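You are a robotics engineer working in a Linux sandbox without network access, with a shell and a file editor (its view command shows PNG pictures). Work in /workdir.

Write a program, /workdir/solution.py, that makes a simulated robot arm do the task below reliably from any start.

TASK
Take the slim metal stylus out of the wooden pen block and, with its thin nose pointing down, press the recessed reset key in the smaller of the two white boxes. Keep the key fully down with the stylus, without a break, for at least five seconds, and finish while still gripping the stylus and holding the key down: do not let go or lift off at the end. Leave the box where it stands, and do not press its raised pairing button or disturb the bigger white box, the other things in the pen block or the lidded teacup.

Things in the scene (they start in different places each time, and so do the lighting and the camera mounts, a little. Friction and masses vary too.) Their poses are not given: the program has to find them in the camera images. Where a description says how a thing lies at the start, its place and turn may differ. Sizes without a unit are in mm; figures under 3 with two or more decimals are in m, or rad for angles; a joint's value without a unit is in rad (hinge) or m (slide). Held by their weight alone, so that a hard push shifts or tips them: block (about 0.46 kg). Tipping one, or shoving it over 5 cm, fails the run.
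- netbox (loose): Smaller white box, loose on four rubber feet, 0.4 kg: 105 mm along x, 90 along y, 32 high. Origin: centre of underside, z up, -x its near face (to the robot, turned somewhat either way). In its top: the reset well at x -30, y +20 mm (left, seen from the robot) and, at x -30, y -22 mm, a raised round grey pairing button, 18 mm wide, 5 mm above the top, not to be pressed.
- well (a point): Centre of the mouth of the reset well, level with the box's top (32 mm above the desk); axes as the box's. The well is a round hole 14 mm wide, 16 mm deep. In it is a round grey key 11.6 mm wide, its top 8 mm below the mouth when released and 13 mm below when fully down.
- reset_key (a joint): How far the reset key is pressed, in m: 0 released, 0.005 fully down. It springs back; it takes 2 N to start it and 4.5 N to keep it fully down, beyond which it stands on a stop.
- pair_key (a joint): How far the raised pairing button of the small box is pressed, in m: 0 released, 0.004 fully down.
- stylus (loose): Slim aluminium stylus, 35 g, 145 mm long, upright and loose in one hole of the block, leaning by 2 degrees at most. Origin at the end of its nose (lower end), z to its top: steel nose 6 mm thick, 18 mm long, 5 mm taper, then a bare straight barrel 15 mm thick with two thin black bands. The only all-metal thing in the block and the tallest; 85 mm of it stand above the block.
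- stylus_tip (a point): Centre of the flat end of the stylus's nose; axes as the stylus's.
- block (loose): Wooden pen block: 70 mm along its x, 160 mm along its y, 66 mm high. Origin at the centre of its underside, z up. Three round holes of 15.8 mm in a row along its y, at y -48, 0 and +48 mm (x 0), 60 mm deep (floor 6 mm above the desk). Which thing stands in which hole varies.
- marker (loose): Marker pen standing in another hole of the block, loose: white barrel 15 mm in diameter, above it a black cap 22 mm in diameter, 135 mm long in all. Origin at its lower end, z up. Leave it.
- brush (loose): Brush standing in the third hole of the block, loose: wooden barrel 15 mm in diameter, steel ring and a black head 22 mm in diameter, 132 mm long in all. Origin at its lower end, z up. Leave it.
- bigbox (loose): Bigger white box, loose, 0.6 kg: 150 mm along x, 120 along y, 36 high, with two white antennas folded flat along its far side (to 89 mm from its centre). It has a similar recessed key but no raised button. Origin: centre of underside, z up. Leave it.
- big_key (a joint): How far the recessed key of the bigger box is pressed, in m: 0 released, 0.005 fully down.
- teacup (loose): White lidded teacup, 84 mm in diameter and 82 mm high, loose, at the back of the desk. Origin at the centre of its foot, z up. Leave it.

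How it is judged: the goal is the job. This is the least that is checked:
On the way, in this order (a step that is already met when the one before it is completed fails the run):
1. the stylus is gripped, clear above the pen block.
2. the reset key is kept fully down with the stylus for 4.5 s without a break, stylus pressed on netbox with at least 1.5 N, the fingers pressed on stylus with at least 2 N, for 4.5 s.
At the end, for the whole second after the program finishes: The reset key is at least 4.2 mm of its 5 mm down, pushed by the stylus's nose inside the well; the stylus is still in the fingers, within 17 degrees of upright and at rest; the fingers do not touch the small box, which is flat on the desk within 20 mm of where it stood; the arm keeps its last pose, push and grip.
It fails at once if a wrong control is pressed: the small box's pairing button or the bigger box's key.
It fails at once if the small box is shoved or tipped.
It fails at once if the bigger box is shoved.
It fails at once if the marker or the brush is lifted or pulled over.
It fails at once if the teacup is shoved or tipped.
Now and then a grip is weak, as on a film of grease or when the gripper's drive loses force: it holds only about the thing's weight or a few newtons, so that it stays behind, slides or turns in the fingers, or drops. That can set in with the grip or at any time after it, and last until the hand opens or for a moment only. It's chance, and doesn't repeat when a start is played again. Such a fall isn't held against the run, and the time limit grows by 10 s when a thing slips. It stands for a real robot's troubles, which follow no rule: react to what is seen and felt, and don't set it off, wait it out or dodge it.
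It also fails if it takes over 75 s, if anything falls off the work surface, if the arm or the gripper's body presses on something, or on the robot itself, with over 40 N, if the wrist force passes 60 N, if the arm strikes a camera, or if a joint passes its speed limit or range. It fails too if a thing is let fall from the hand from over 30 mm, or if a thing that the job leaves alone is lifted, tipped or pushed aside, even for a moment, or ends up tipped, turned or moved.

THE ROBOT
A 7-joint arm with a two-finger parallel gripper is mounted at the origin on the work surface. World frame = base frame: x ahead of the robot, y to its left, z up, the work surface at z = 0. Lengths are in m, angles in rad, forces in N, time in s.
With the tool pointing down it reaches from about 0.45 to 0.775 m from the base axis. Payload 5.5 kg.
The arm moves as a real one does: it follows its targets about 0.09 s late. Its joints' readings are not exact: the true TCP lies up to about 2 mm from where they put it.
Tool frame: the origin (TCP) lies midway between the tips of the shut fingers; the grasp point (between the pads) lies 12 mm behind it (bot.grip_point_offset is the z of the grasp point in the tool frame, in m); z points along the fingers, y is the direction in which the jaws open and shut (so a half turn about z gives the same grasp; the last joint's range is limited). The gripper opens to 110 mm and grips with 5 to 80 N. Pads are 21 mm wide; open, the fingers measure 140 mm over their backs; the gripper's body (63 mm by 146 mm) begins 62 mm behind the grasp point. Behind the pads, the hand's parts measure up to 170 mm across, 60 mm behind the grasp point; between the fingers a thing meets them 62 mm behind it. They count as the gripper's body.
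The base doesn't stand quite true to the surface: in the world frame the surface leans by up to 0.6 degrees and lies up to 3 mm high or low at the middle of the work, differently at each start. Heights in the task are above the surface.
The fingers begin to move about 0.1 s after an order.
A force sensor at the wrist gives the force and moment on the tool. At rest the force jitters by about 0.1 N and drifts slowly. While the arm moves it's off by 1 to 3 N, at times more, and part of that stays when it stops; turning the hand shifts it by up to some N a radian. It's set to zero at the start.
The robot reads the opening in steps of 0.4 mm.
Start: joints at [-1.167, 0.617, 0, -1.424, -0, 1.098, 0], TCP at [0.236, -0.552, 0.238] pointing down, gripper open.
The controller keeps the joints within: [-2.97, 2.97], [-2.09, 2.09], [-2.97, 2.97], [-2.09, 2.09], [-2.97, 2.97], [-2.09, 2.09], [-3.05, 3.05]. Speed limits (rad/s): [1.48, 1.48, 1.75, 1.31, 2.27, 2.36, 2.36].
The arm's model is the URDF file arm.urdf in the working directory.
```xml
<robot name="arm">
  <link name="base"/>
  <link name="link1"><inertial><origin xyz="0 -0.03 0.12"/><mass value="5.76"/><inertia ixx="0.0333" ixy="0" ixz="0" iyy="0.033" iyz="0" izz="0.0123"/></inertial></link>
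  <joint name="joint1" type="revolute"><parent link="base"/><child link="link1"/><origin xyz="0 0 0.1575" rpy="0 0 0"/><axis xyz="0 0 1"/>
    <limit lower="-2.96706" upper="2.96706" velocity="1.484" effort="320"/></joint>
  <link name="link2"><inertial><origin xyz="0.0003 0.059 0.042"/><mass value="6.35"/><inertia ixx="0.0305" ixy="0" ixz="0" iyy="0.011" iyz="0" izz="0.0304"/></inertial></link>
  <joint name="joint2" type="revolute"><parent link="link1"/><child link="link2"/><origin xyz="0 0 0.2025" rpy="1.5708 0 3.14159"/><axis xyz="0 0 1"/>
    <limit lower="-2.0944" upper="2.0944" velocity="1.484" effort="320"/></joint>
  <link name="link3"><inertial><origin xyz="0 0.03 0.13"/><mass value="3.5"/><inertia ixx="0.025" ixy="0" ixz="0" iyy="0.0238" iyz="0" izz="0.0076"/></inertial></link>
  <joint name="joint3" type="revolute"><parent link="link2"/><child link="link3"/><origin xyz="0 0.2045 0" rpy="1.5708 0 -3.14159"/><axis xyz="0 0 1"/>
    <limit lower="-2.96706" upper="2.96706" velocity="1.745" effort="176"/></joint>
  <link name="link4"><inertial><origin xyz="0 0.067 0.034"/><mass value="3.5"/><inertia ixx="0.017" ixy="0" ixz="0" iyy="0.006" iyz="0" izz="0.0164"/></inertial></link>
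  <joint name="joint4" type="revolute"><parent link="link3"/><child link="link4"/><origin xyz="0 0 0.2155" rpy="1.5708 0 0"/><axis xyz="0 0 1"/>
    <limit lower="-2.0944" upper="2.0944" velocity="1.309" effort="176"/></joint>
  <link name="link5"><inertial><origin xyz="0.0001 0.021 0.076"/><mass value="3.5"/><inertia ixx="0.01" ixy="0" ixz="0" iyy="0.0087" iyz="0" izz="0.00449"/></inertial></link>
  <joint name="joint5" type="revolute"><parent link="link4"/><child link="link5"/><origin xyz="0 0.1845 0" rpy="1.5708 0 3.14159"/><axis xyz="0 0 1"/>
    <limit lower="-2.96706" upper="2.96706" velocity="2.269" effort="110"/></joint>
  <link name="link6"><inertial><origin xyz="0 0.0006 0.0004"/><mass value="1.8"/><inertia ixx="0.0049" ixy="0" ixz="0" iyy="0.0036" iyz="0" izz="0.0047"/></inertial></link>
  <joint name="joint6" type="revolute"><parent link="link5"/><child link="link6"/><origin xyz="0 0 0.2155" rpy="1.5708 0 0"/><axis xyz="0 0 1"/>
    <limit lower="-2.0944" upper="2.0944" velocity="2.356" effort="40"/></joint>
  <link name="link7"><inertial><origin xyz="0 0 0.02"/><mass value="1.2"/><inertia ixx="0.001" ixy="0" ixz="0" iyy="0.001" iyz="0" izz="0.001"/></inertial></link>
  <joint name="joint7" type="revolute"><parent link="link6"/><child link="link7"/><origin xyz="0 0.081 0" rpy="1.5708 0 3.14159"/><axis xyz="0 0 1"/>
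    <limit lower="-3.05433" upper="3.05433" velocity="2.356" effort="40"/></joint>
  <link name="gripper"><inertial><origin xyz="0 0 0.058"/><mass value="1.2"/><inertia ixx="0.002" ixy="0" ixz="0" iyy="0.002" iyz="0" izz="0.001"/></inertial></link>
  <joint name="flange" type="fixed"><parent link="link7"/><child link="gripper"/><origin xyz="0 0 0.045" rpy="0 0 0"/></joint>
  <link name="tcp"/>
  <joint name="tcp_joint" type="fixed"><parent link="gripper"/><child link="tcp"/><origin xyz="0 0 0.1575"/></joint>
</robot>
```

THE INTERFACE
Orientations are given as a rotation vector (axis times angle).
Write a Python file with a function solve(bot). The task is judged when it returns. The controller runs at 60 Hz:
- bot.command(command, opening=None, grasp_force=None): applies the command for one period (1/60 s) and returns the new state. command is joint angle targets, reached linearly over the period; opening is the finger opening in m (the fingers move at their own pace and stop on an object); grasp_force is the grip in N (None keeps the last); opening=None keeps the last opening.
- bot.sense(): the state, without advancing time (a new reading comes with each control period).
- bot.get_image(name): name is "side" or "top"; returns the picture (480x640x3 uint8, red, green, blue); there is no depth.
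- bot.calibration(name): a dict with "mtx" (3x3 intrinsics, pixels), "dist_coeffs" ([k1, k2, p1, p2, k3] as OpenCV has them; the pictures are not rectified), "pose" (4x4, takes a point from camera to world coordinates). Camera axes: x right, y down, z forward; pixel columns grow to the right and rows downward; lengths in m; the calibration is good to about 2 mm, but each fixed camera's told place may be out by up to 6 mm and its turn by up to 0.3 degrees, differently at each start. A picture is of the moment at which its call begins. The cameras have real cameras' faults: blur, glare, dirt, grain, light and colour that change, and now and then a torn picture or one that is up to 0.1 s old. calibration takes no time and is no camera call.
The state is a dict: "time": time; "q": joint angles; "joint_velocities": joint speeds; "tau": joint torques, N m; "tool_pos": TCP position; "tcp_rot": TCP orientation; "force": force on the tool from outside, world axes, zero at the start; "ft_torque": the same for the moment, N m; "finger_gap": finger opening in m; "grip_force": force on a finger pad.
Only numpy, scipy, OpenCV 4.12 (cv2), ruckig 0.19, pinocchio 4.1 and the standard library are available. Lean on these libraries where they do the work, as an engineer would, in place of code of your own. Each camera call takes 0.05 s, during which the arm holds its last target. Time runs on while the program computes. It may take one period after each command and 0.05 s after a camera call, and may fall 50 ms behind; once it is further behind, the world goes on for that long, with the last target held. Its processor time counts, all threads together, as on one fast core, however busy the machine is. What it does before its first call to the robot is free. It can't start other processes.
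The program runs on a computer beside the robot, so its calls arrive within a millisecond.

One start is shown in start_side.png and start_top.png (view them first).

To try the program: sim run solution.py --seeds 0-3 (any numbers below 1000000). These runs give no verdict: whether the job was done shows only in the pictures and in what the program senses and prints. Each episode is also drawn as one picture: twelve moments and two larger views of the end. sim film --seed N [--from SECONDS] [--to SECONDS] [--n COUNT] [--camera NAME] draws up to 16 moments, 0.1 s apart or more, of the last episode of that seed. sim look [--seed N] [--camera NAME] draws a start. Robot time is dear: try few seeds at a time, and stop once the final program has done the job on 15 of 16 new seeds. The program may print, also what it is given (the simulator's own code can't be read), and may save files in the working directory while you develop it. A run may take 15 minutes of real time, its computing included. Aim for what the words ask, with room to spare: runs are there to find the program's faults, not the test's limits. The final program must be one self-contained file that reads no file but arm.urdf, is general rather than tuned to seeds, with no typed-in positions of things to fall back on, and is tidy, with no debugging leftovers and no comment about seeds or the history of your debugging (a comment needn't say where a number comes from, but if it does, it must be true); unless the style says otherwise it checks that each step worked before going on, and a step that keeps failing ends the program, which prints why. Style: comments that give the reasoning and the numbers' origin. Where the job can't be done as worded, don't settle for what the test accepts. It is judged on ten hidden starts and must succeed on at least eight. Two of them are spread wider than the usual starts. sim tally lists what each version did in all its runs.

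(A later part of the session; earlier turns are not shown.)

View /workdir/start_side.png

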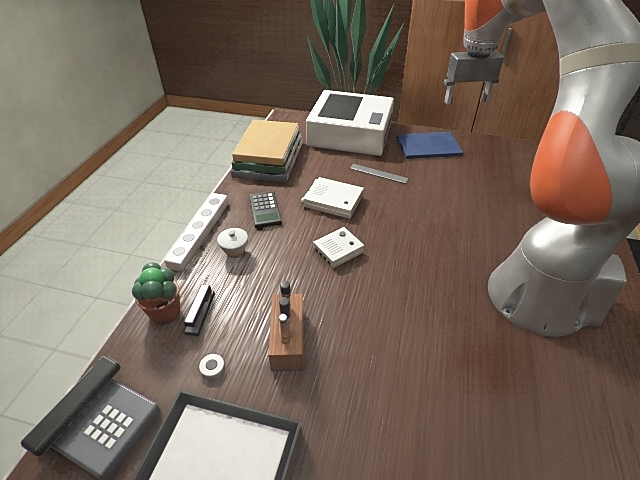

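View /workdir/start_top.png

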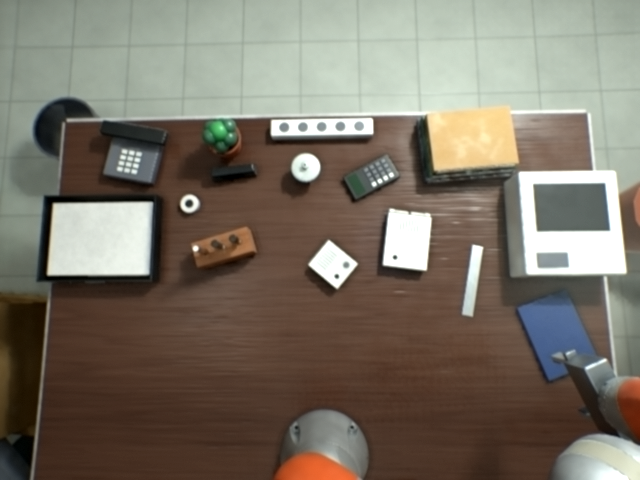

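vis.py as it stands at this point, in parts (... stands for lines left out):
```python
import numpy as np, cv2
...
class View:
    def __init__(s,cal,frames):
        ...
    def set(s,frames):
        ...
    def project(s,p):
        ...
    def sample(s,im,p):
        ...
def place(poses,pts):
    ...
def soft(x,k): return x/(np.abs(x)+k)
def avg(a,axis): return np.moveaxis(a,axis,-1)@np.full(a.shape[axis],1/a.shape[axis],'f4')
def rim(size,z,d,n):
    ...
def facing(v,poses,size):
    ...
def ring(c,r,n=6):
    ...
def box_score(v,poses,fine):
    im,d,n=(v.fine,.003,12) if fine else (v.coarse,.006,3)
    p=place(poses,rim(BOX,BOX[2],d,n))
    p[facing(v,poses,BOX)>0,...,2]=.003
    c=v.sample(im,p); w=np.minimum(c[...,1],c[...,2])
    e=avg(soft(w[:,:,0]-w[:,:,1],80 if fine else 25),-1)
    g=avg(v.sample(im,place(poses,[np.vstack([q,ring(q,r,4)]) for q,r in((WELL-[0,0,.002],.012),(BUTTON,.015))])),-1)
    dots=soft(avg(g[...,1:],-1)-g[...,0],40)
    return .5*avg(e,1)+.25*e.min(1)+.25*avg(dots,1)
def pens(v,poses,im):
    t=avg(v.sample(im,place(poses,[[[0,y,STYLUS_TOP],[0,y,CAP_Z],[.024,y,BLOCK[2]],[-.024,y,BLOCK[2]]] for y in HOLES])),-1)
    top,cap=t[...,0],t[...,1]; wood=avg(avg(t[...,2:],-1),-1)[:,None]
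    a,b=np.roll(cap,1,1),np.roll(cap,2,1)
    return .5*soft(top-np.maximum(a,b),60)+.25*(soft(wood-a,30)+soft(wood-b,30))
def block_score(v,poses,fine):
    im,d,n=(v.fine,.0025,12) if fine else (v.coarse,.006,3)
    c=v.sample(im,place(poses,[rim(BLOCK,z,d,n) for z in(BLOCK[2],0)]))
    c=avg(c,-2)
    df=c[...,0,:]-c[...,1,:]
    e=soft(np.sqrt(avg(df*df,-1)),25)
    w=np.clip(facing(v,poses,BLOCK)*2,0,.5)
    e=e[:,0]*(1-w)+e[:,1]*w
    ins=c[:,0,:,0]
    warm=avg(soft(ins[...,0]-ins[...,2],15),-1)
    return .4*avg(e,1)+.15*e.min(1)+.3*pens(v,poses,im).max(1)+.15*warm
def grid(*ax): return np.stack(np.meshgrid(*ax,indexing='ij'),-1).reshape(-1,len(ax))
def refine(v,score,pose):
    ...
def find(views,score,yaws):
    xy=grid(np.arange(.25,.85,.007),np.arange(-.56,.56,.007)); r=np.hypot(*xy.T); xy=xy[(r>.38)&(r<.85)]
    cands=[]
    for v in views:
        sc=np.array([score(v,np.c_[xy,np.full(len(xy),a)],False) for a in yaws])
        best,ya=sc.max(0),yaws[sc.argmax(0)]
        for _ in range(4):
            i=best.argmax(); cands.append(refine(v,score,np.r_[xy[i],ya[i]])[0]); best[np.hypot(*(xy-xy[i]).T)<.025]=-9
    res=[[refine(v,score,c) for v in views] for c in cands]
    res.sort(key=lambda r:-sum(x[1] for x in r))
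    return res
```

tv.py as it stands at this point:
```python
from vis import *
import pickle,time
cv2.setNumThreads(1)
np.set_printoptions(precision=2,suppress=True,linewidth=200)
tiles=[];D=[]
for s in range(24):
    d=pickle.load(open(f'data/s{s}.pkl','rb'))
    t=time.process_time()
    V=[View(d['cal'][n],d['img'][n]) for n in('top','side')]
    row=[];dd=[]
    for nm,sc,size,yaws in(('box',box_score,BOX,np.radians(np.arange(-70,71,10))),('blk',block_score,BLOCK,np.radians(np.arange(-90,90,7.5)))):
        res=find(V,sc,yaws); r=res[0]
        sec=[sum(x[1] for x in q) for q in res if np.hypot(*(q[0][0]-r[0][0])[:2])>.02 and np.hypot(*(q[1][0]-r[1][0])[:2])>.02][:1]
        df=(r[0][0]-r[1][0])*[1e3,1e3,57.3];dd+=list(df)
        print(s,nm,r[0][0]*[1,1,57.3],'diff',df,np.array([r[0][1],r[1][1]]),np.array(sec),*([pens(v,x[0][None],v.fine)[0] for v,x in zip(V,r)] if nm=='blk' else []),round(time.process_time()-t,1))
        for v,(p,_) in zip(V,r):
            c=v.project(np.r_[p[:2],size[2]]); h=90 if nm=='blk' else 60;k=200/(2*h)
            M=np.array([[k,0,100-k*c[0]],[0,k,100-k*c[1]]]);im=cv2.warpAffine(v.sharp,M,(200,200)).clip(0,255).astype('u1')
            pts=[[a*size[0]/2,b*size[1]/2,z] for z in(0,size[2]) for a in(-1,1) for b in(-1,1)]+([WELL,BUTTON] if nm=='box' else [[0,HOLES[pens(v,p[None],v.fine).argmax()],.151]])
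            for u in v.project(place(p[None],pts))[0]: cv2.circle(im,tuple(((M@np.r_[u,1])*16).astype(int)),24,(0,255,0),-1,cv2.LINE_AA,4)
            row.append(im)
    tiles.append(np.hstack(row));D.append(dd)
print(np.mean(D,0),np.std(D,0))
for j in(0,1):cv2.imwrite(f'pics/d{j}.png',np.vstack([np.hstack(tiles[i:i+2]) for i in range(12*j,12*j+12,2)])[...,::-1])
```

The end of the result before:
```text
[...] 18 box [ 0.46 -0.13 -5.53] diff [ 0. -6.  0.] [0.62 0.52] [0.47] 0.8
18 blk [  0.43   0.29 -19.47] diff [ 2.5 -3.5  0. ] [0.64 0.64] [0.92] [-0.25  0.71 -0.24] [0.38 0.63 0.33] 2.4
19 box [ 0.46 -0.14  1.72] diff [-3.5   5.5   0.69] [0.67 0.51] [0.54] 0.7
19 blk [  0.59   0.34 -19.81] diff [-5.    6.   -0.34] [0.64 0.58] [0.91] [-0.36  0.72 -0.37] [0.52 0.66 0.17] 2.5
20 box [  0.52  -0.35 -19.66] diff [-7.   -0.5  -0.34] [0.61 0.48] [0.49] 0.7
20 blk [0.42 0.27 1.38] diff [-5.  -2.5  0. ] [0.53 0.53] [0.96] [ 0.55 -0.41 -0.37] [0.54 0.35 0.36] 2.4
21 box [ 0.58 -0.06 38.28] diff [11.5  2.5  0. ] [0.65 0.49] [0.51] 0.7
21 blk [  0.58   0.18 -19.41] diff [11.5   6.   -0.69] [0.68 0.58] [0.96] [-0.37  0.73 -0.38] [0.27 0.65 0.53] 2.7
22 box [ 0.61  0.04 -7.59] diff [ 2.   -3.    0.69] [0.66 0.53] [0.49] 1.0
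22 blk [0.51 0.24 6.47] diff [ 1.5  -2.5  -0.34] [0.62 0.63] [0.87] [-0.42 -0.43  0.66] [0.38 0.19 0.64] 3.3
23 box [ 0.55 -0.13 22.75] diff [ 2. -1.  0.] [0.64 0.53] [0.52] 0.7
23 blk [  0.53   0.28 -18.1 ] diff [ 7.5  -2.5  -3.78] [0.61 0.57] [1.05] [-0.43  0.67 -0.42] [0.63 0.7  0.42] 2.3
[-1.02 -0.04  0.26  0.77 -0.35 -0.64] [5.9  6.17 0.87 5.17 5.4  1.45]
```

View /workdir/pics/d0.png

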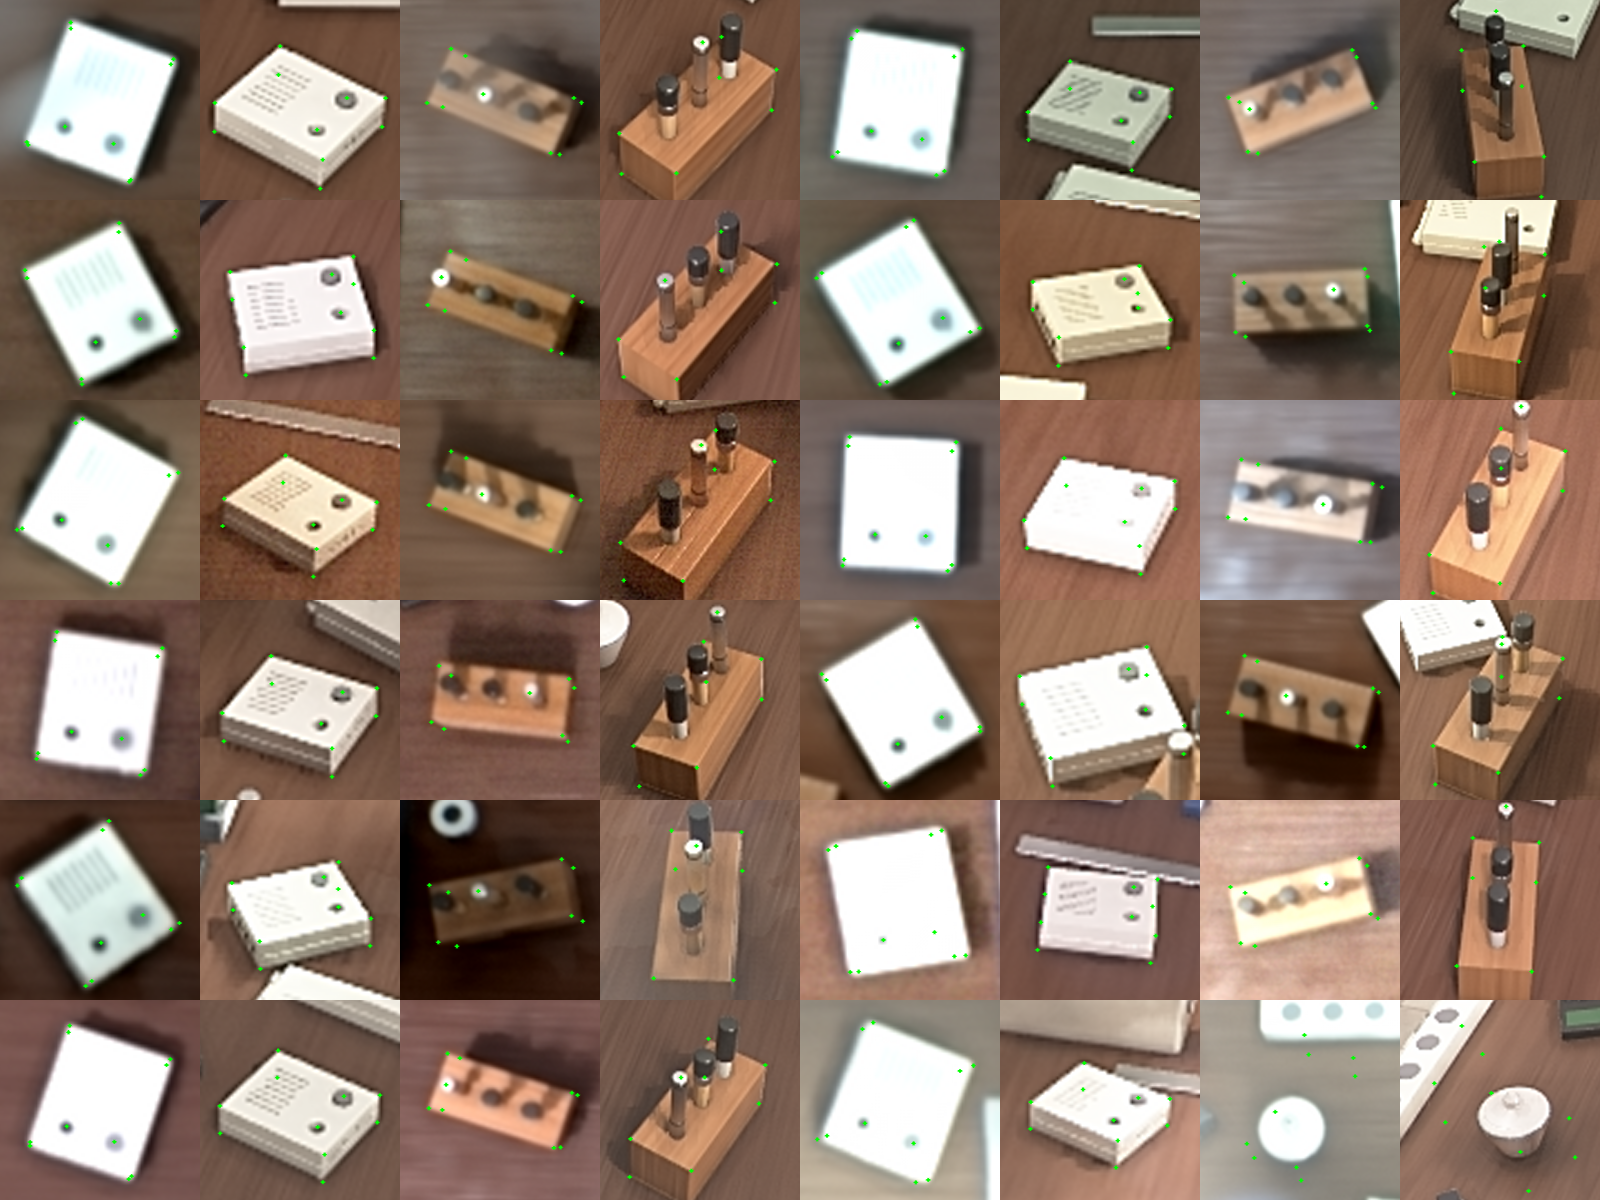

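```bash
cd /workdir; cat > arm0.py <<'E'
import pinocchio as pin, pickle, time
def down(a):
    return np.array([[-np.sin(a),np.cos(a),0],[np.cos(a),np.sin(a),0],[0,0,-1.]])
class Arm:
    def __init__(s,bot):
        s.m=pin.buildModelFromUrdf('arm.urdf'); s.d=s.m.createData(); s.f=s.m.getFrameId('tcp'); s.bot=bot
        s.s=bot.sense(); s.q=np.array(s.s['q']); s.p=np.array(s.s['tool_pos']); R=pin.exp3(np.array(s.s['tcp_rot'])); s.a=np.arctan2(R[1,1],R[0,1]); s.log=[]; s.tag=0
    def step(s,p=None,a=None,**k):
        if p is not None: s.p=np.array(p)
        if a is not None: s.a=a
        for _ in range(2):
            J=pin.computeFrameJacobian(s.m,s.d,s.q,s.f,pin.LOCAL_WORLD_ALIGNED); M=pin.updateFramePlacement(s.m,s.d,s.f)
            e=np.r_[s.p-M.translation,pin.log3(down(s.a)@M.rotation.T)]; I=[0,1,3,4,5,6]
            s.q[I]+=np.linalg.solve(J[:,I],e)
        s.s=t=s.bot.command(s.q.copy(),**k)
        s.log.append(np.r_[t['time'],s.tag,s.p,t['tool_pos'],t['force'],t['ft_torque'],t['finger_gap'],t['grip_force']])
    def move(s,p,T,a=None,**k):
        p0,a0=s.p,s.a; a=a0 if a is None else a; n=int(T*60)
        for i in range(1,n+1):
            u=i/n;u=u**3*(10-15*u+6*u*u); s.step(p0+(np.array(p)-p0)*u,a0+(a-a0)*u,**k)
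    def wait(s,T,**k):
        F=[]
        for i in range(int(T*60)): s.step(**k);F.append(s.s['force'])
        return np.mean(F[len(F)//2:],0)
def solve(bot):
    A=Arm(bot); N=('top','side'); D={'cal':{n:bot.calibration(n) for n in N},'shots':[]}
    def shot():
        im={n:[bot.get_image(n) for _ in range(3)] for n in N}; D['shots'].append((A.p,A.a,im)); return im
    im=shot(); V=[View(D['cal'][n],im[n]) for n in N]
    bx=find(V,box_score,np.radians(np.arange(-70,71,10)))[0]; bl=find(V,block_score,np.radians(np.arange(-45,46,7.5)))[0]
    D['bx']=bx;D['bl']=bl
    bx=(bx[0][0]+bx[1][0])/2; bl=(bl[0][0]+bl[1][0])/2
    k=pens(V[0],D['bl'][0][0][None],V[0].fine).argmax()
    st=place(bl[None],[[0,HOLES[k],0]])[0,0].astype(float); w=place(bx[None],[WELL])[0,0].astype(float); Z=np.array([0,0,1.])
    A.wait(.05);print(A.s['time'])
    A.tag=1;A.move(st+.2*Z,3.2,bl[2]+np.pi);A.wait(.3);shot();A.wait(.8,opening=.04);shot()
    A.tag=2;A.move(st+.09*Z,1.5);f0=A.wait(.5);shot()
    A.tag=3;g=.04;y=down(A.a)[:,1]
    for i in range(200):
        f=(A.s['force']-f0)@y; e=np.sign(f)*max(abs(f)-.3,0)
        if not e: g=max(g-.012/60,.008)
        A.step(A.p+y*np.clip(e*.008,-.008,.008)/60,opening=g,grasp_force=10)
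    A.wait(.5,opening=0,grasp_force=40)
    A.tag=4;A.move(A.p+.15*Z,1.5);A.wait(.3);shot()
    v=V[1].centre-w
    A.tag=5;A.move(np.r_[w[:2],.24],1.5,np.arctan2(v[1],v[0]));A.move(w+Z*(.084+.012),1.2);f0=A.wait(.5);shot()
    A.tag=6
    while A.s['force'][2]-f0[2]<6.5 and A.p[2]>.09:A.step(A.p-Z*.005/60)
    A.wait(.6);shot();A.tag=7;A.move(A.p+Z*.0025,.5);A.wait(.4);A.move(w+Z*(.084+.008),.8);A.tag=8
    A.move(A.p+[.015,0,0],.5);f0=A.wait(.4)
    while A.s['force'][2]-f0[2]<1.5 and A.p[2]>.09:A.step(A.p-Z*.005/60)
    A.wait(.6);shot()
    D['log']=np.array(A.log);pickle.dump(D,open('data/e%d.pkl'%int(st[0]*1000),'wb'))
E
cat vis.py arm0.py > exp.py; sim run exp.py --seeds 0-1; ls data/e* pics; python3 -c "import matplotlib"
```

```text
seed 0: ran (31.83 s, 1.78 s of it while the program computed)
  peaks (forces smoothed over 0.04 s; joint_speed as a share of its limit): {'wrist_N': 12.24, 'joint_speed': 0.8}
  printed:
    2.1333
seed 1: ran (32.24 s, 1.11 s of it while the program computed)
  peaks (forces smoothed over 0.04 s; joint_speed as a share of its limit): {'wrist_N': 10.18, 'joint_speed': 0.76}
  printed:
    1.4583
seed 0 drawn, picture: /workdir/pics/film_26_0.png
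seed 1 drawn, picture: /workdir/pics/film_26_1.png
2 run
data/e486.pkl
data/e494.pkl

pics:
a.png
b.png
d0.png
d1.png
film_26_0.png
film_26_1.png
look_1.png
look_2.png
mS.png
mT.png
Traceback (most recent call last):
  File "<string>", line 1, in <module>
    import matplotlib
ModuleNotFoundError: No module named 'matplotlib'
```

View /workdir/pics/film_26_0.png

```bash
cd /workdir; cat > plot.py <<'E'
import numpy as np,cv2
def plot(t,series,W=1600,H=170):
    out=[]
    for name,Y in series:
        Y=np.array(Y).reshape(len(t),-1);im=np.full((H,W,3),255,'u1');lo,hi=Y.min(),Y.max()+1e-9
        X=lambda t:(t-t0)/(t1-t0)*(W-1);t0,t1=t[0],t[-1]
        for s in range(int(t0)+1,int(t1)+1): cv2.line(im,(int(X(s)),0),(int(X(s)),H),(225,)*3);cv2.putText(im,str(s),(int(X(s)),H-3),0,.35,(0,0,0))
        y0=int(H-5-(0-lo)/(hi-lo)*(H-10));cv2.line(im,(0,y0),(W,y0),(180,)*3)
        for y,c in zip(Y.T,((0,0,255),(0,150,0),(255,0,0))): cv2.polylines(im,[np.c_[X(t),H-5-(y-lo)/(hi-lo)*(H-10)].astype('i4')],0,c)
        cv2.putText(im,f'{name} {lo:.3f}..{hi:.3f}',(5,14),0,.5,(0,0,0));im[-1]=0;out.append(im)
    return np.vstack(out)
E
python3 - <<'E'
from plot import *;from vis import *
import pickle,glob
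o=[];R=[]
for f in sorted(glob.glob('data/e*')):
    D=pickle.load(open(f,'rb'));L=D['log']
    o.append(plot(L[:,0],[('z',L[:,4]),('err',((L[:,5:8]-L[:,2:5])*1e3).clip(-1,1)),('F',L[:,8:11].clip(-3,3)),('Fz',L[:,10]),('gap,grip',np.c_[L[:,14]*1e3,L[:,15]].clip(0,50))],H=150))
    print(f,(L[L[:,1]==3][-1,2:5]-L[L[:,1]==3][0,2:5])*1e3,L[-1,14:])
    for tg in (6,8):
        M=L[L[:,1]==tg]; print(np.round(np.c_[M[:,4]*1e3,M[:,7]*1e3,M[:,10]][-130 if tg==6 else -45:-15:4 if tg==6 else 2],2).tolist())
    for n in ('side','top'):
        row=[]
        for p,a,im in D['shots'][1:7]:
            v=View(D['cal'][n],im[n]);c=v.project(p-[0,0,.02]);row.append(cv2.getRectSubPix(v.sharp.clip(0,255).astype('u1'),(180,240),tuple(map(float,c))))
        R.append(cv2.resize(np.hstack(row),None,fx=1.5,fy=1.5,interpolation=cv2.INTER_CUBIC))
cv2.imwrite('pics/a.png',np.vstack(o));cv2.imwrite('pics/b.png',np.vstack(R)[...,::-1])
E
```

View /workdir/pics/a.png

View /workdir/pics/b.png

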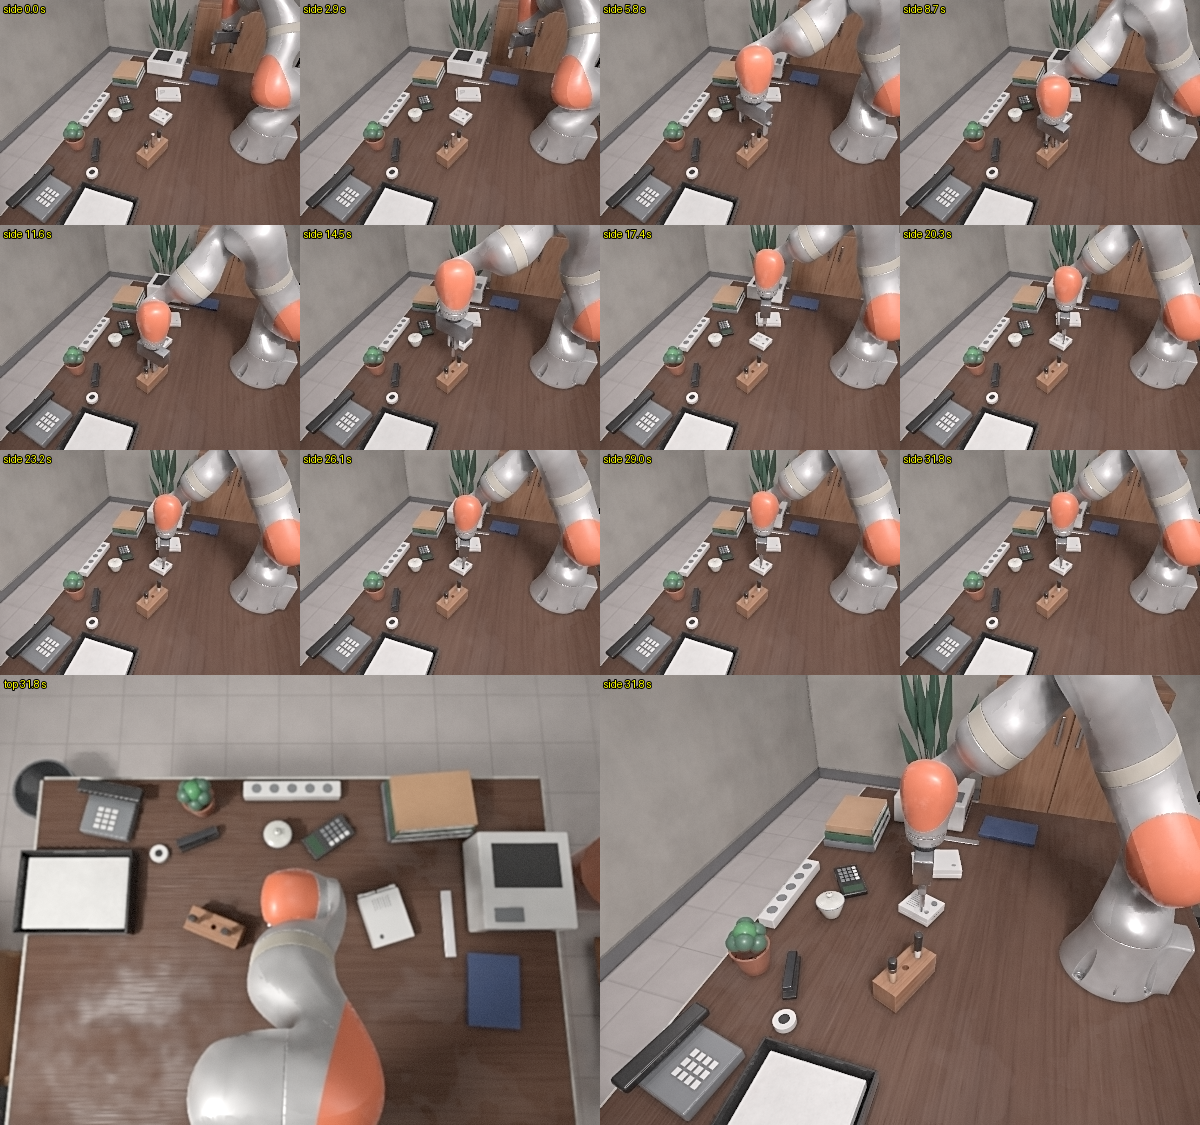

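```text
data/e486.pkl [1.66034613 0.60738936 0.        ] [1.42920000e-02 4.00007129e+01]
[[112.58, 113.05, 1.43], [112.25, 112.71, 1.58], [111.92, 112.39, 1.63], [111.58, 112.05, 1.62], [111.25, 111.72, 1.68], [110.92, 111.39, 1.54], [110.58, 111.05, 1.71], [110.25, 110.72, 1.75], [109.92, 110.38, 1.84], [109.58, 110.05, 1.69], [109.25, 109.71, 1.82], [108.92, 109.39, 1.72], [108.58, 109.05, 1.48], [108.25, 108.73, 1.54], [107.92, 108.39, 1.56], [107.58, 108.06, 1.55], [107.25, 107.73, 1.72], [106.92, 107.38, 1.55], [106.58, 107.05, 1.76], [106.25, 106.72, 1.72], [105.92, 106.38, 1.77], [105.58, 106.06, 1.82], [105.25, 105.72, 1.94], [104.92, 105.39, 4.73], [104.83, 105.23, 9.46], [104.83, 105.17, 10.38], [104.83, 105.18, 10.35], [104.83, 105.18, 10.24], [104.83, 105.19, 10.26]]
[[105.58, 105.99, -0.36], [105.42, 105.81, -0.31], [105.25, 105.65, -0.32], [105.08, 105.48, -0.18], [104.92, 105.32, 1.63], [104.92, 105.2, 3.9], [104.92, 105.13, 4.91], [104.92, 105.1, 5.16], [104.92, 105.1, 5.29], [104.92, 105.09, 5.21], [104.92, 105.11, 5.2], [104.92, 105.09, 5.29], [104.92, 105.1, 5.29], [104.92, 105.1, 5.24], [104.92, 105.1, 5.32]]
data/e494.pkl [0. 0. 0.] [1.42920000e-02 4.00003892e+01]
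[[108.67, 109.07, -0.35], [108.33, 108.74, -0.37], [108.0, 108.41, -0.27], [107.67, 108.07, -0.29], [107.33, 107.74, -0.23], [107.0, 107.4, -0.31], [106.67, 107.07, -0.17], [106.33, 106.73, 0.17], [106.0, 106.44, 1.73], [105.67, 106.12, 2.03], [105.33, 105.8, 2.13], [105.0, 105.46, 2.31], [104.67, 105.14, 2.53], [104.33, 104.8, 2.49], [104.0, 104.47, 2.7], [103.67, 104.13, 2.82], [103.33, 103.81, 3.17], [103.0, 103.48, 3.25], [102.67, 103.15, 3.35], [102.33, 102.83, 3.42], [102.0, 102.5, 3.43], [101.67, 102.16, 3.64], [101.33, 101.83, 3.77], [101.0, 101.51, 5.91], [100.92, 101.28, 10.91], [100.92, 101.21, 12.09], [100.92, 101.21, 12.2], [100.92, 101.2, 12.2], [100.92, 101.21, 12.18]]
[[114.92, 115.31, -0.29], [114.75, 115.15, -0.6], [114.58, 114.98, -0.31], [114.42, 114.82, -0.54], [114.25, 114.65, 1.32], [114.25, 114.54, 4.99], [114.25, 114.47, 6.58], [114.25, 114.45, 7.26], [114.25, 114.45, 7.36], [114.25, 114.44, 7.46], [114.25, 114.45, 7.39], [114.25, 114.45, 7.44], [114.25, 114.45, 7.38], [114.25, 114.45, 7.43], [114.25, 114.44, 7.44]]
```

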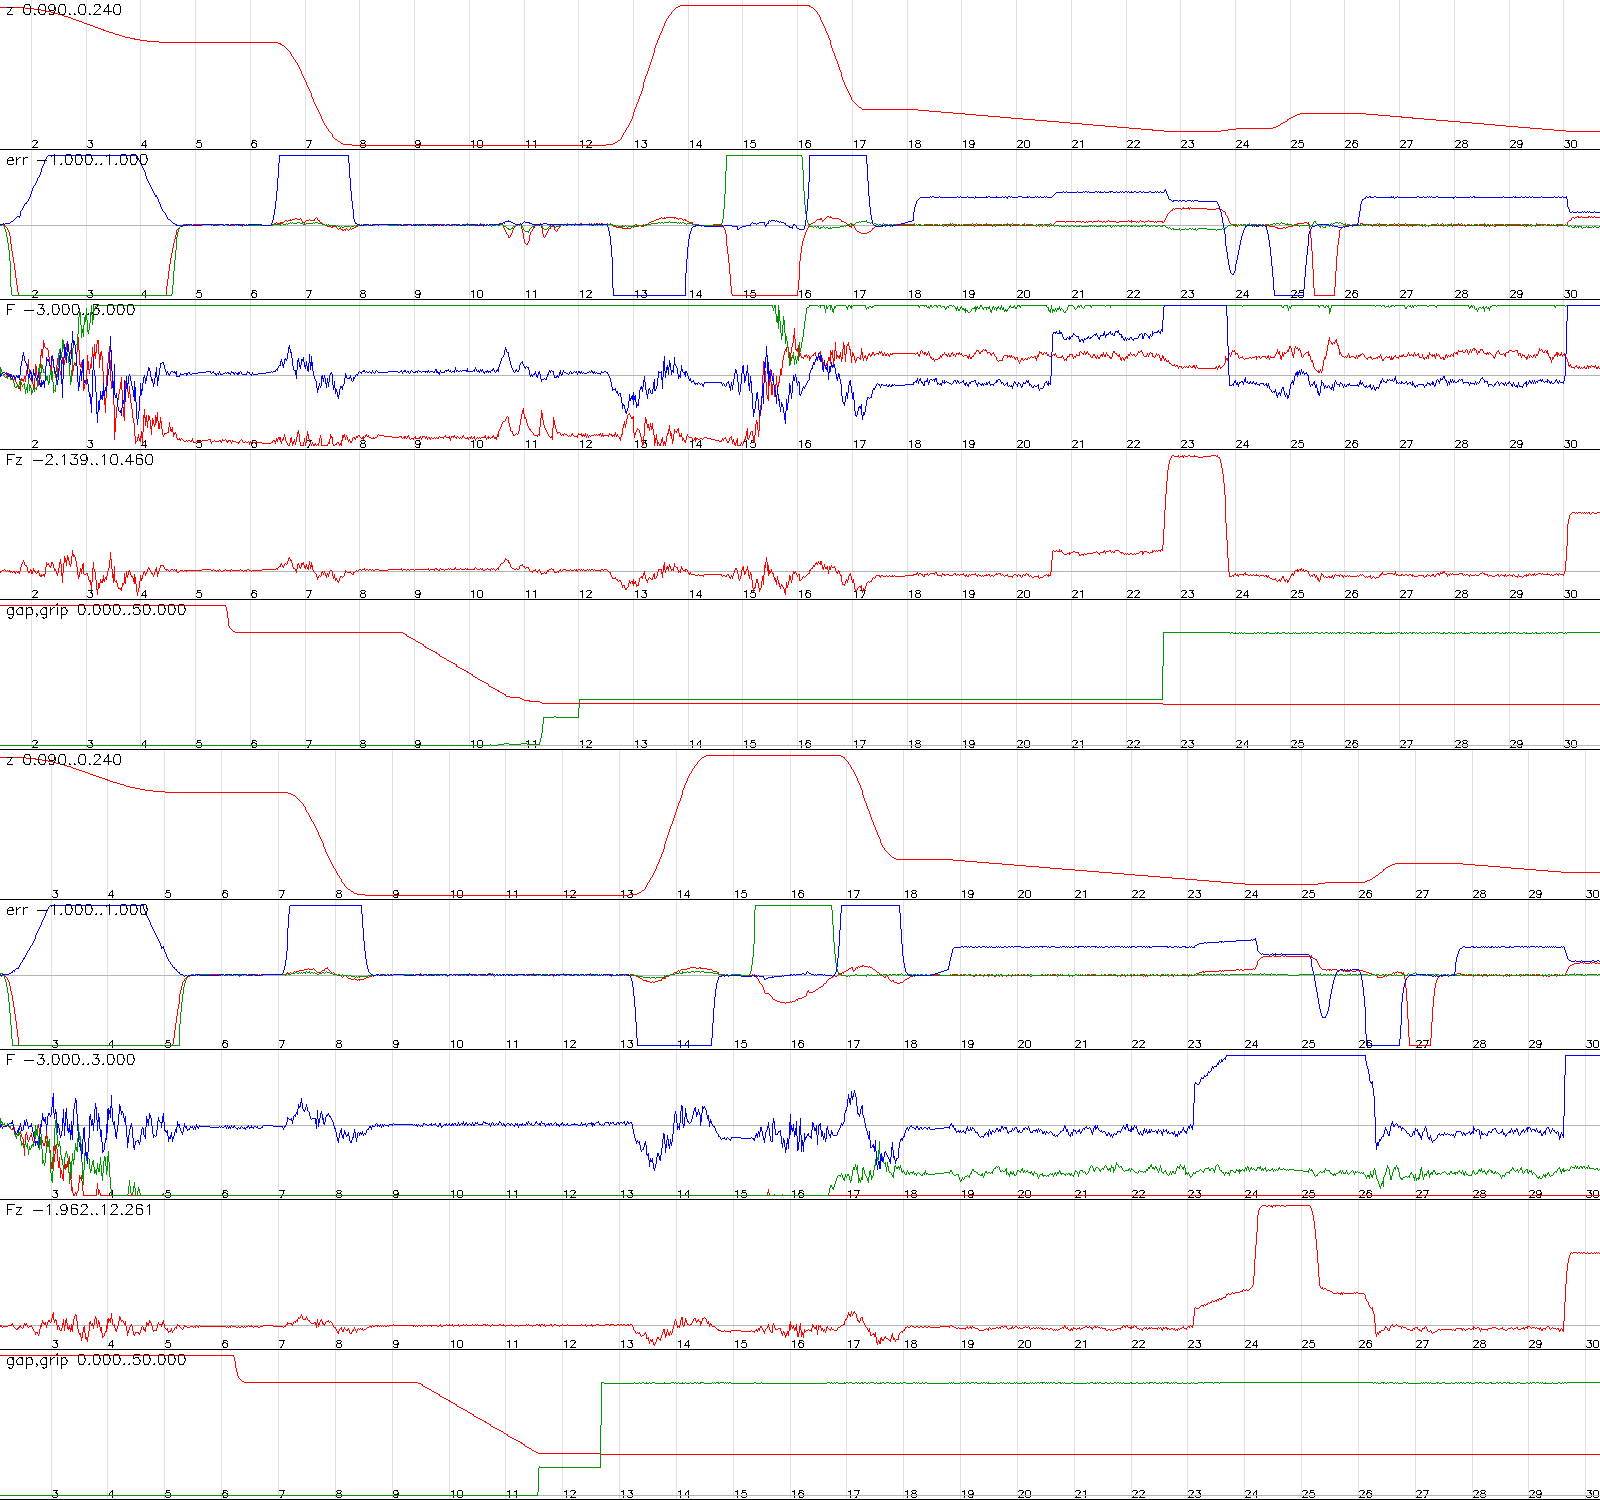

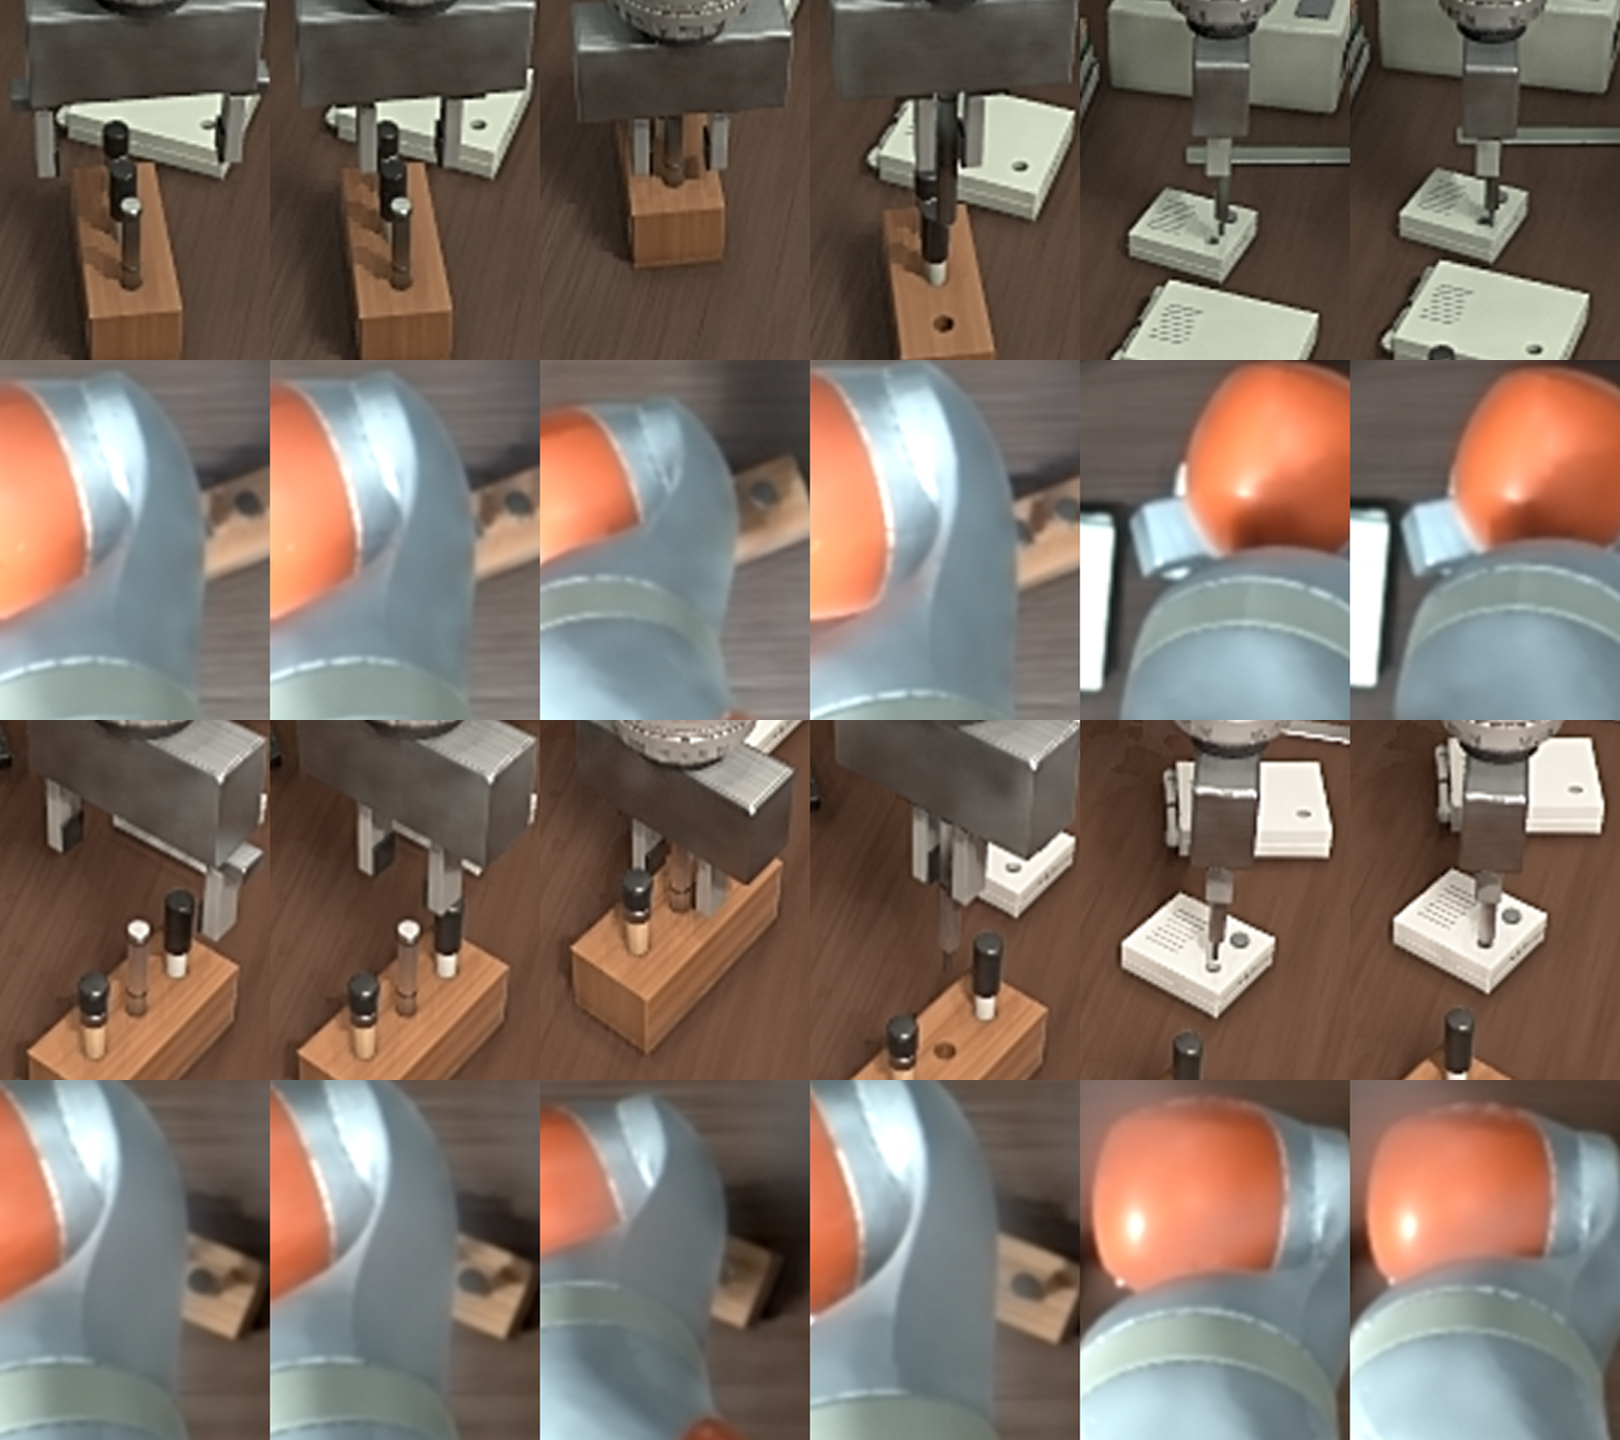

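```bash
cd /workdir; python3 - <<'E'
t=open('vis.py').read()
a=t.index('def pens');b=t.index('def grid')
t=t[:a]+'''def pens(v,poses,im):
    t=avg(v.sample(im,place(poses,[[[0,y,STYLUS_TOP],[0,y,CAP_Z],[.024,y,BLOCK[2]],[-.024,y,BLOCK[2]]] for y in HOLES])),-1)
    top,cap=t[...,0],t[...,1]; wood=avg(avg(t[...,2:],-1),-1)[:,None]
    caps=np.maximum(np.roll(cap,1,1),np.roll(cap,2,1))
    return .6*soft(top-caps,60)+.4*soft(wood-caps,30)
def block_score(v,poses,fine):
    im,d,n=(v.fine,.0025,12) if fine else (v.coarse,.006,3)
    c=v.sample(im,place(poses,[rim(BLOCK,z,d,n) for z in(BLOCK[2],0)]))
    df=avg(soft(c[...,0,:,:]-c[...,1,:,:],25),-2)
    e=avg(np.abs(df),-1)
    w=np.clip(facing(v,poses,BLOCK)*2,0,.5)
    e=e[:,0]*(1-w)+e[:,1]*w
    ins=c[:,0,:,0]
    warm=avg(soft(ins[...,0]-ins[...,2],15),-1).min(1)
    return .45*avg(e,1)+.15*e.min(1)+.25*pens(v,poses,im).max(1)+.15*warm
'''+t[b:]
t=t.replace("for _ in range(4):","for _ in range(5):")
open('vis.py','w').write(t)
t=open('tv.py').read()
t=t.replace("sum(x[1] for x in q) for q","[x[1] for x in q] for q").replace("        df=","        if s==11 and nm=='blk':\n            for q in res: print(q)\n        df=")
open('tv.py','w').write(t)
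E
OPENBLAS_NUM_THREADS=1 python3 tv.py | grep -v box
```

View /workdir/pics/d1.png

```text
0 blk [  0.5    0.23 -22.16] diff [8.5 4.5 0. ] [0.58 0.52] [[0.37 0.4 ]] [-0.73  0.67 -0.73] [ 0.23  0.59 -0.05] 3.8
1 blk [ 0.5   0.15 20.1 ] diff [-5.    7.5  -0.69] [0.66 0.51] [[0.28 0.4 ]] [-0.7  -0.7   0.71] [0.66 0.51 0.62] 3.1
2 blk [  0.52   0.3  -19.41] diff [ 0.   -3.    0.69] [0.53 0.53] [[0.33 0.37]] [-0.77 -0.72  0.63] [0.32 0.33 0.63] 2.6
3 blk [0.53 0.13 4.41] diff [ 0.   -7.   -0.34] [0.63 0.52] [[0.22 0.55]] [ 0.72 -0.77 -0.76] [0.61 0.52 0.51] 2.6
4 blk [  0.48   0.27 -19.13] diff [-1.5   0.    0.34] [0.63 0.56] [[0.27 0.48]] [-0.74  0.75 -0.74] [-0.01  0.64  0.21] 2.7
5 blk [  0.46   0.29 -11.28] diff [ 0.    2.5  -1.72] [0.54 0.64] [[0.33 0.42]] [ 0.53 -0.61 -0.56] [0.68 0.55 0.17] 2.6
6 blk [ 0.61  0.18 -5.44] diff [-8.    0.    0.34] [0.63 0.47] [[0.42 0.44]] [ 0.69 -0.72 -0.71] [0.52 0.3  0.09] 2.5
7 blk [  0.44   0.19 -12.59] diff [-4.   -1.5   0.34] [0.67 0.58] [[0.39 0.41]] [-0.78  0.72 -0.78] [0.33 0.58 0.19] 3.4
8 blk [ 0.55  0.34 12.94] diff [5.   5.5  0.69] [0.54 0.52] [[0.4  0.41]] [-0.76  0.65 -0.76] [0.2  0.63 0.25] 3.0
9 blk [ 0.53  0.24 11.91] diff [ 7.   -8.   -1.03] [0.6  0.63] [[0.39 0.47]] [ 0.53 -0.45 -0.43] [0.67 0.17 0.25] 3.1
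10 blk [  0.47   0.19 -16.72] diff [ 1.   -4.   -1.03] [0.73 0.54] [[0.3 0.5]] [-0.73 -0.73  0.73] [0.12 0.33 0.61] 2.5
[(array([ 0.47,  0.32, -0.39]), np.float64(0.23585795192065434)), (array([ 0.48,  0.32, -0.39]), np.float64(0.5133689777925611))]
[(array([ 0.79,  0.11, -1.6 ]), np.float64(0.28449845587670014)), (array([ 0.78,  0.12, -1.58]), np.float64(0.43436201484873893))]
[(array([ 0.58, -0.02,  1.48]), np.float64(0.2282278208705534)), (array([ 0.58, -0.03,  1.37]), np.float64(0.35634667361155153))]
[(array([ 0.56, -0.35,  0.08]), np.float64(0.24621491058517542)), (array([ 0.56, -0.35, -0.06]), np.float64(0.29958236365346236))]
[(array([ 0.6 , -0.01,  0.87]), np.float64(0.18302215401468291)), (array([ 0.58, -0.  ,  0.8 ]), np.float64(0.3353688118979335))]
[(array([ 0.54, -0.43, -0.19]), np.float64(0.2966116312835082)), (array([ 0.53, -0.41, -0.28]), np.float64(0.20465558974537998))]
[(array([ 0.46, -0.41,  0.23]), np.float64(0.21215666668722405)), (array([ 0.45, -0.4 ,  0.33]), np.float64(0.2575929223501589))]
[(array([ 0.5 , -0.4 , -0.15]), np.float64(0.3021524875509225)), (array([ 0.51, -0.4 , -0.09]), np.float64(0.12791147222742438))]
[(array([0.52, 0.51, 0.7 ]), np.float64(0.001924285358012678)), (array([0.52, 0.52, 0.82]), np.float64(0.2645622120714907))]
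[(array([ 0.42, -0.43, -0.99]), np.float64(0.2422654217779365)), (array([ 0.43, -0.41, -1.01]), np.float64(0.017128000123193488))]
11 blk [  0.47   0.32 -22.16] diff [-11.  -1.   0.] [0.24 0.51] [[0.28 0.43]] [-0.39 -0.26  0.29] [0.08 0.32 0.63] 2.6
12 blk [  0.41   0.27 -13.97] diff [-1.5  -6.   -0.69] [0.57 0.39] [[0.39 0.35]] [-0.78  0.67 -0.78] [0.63 0.67 0.49] 3.3
13 blk [0.5  0.17 0.69] diff [6.5  6.5  0.34] [0.53 0.54] [[0.38 0.4 ]] [-0.77  0.58 -0.75] [0.62 0.61 0.41] 3.9
14 blk [ 0.62  0.27 17.06] diff [-1.5  -4.   -1.03] [0.51 0.43] [[0.27 0.46]] [-0.66 -0.65  0.63] [0.62 0.55 0.72] 2.7
15 blk [  0.46   0.13 -20.78] diff [ 6.5  -6.5  -3.78] [0.66 0.44] [[0.28 0.52]] [-0.77  0.7  -0.77] [0.66 0.48 0.16] 3.3
16 blk [ 0.62  0.32 -7.16] diff [-6.5   1.5  -0.69] [0.58 0.47] [[0.44 0.44]] [-0.65  0.71 -0.66] [0.3  0.53 0.1 ] 4.7
17 blk [ 0.49  0.24 -5.78] diff [-7. 13.  0.] [0.61 0.5 ] [[0.36 0.43]] [-0.75 -0.75  0.67] [0.36 0.31 0.59] 4.6
18 blk [  0.43   0.29 -19.41] diff [ 1.   -3.5  -0.34] [0.59 0.56] [[0.41 0.34]] [-0.57  0.7  -0.56] [0.28 0.61 0.24] 3.9
19 blk [  0.59   0.34 -20.16] diff [-5.    5.5  -1.03] [0.61 0.5 ] [[0.37 0.36]] [-0.72  0.72 -0.72] [0.49 0.66 0.05] 4.0
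20 blk [0.42 0.27 1.38] diff [-5.  -2.5  0. ] [0.5 0.5] [[0.32 0.41]] [ 0.55 -0.69 -0.67] [0.54 0.28 0.31] 3.5
21 blk [  0.58   0.18 -19.06] diff [12.    5.5  -1.03] [0.66 0.49] [[0.41 0.36]] [-0.74  0.73 -0.75] [0.16 0.64 0.44] 3.4
22 blk [0.51 0.24 6.81] diff [ 1.5  -2.5  -0.69] [0.59 0.58] [[0.37 0.38]] [-0.76 -0.76  0.67] [0.31 0.06 0.64] 3.0
23 blk [  0.53   0.28 -18.44] diff [10.5  -4.   -0.34] [0.59 0.45] [[0.4 0.4]] [-0.76  0.68 -0.76] [0.46 0.73 0.53] 2.9
[-1.02 -0.04  0.26  0.15 -0.06 -0.49] [5.9  6.17 0.87 6.   5.26 0.93]
```

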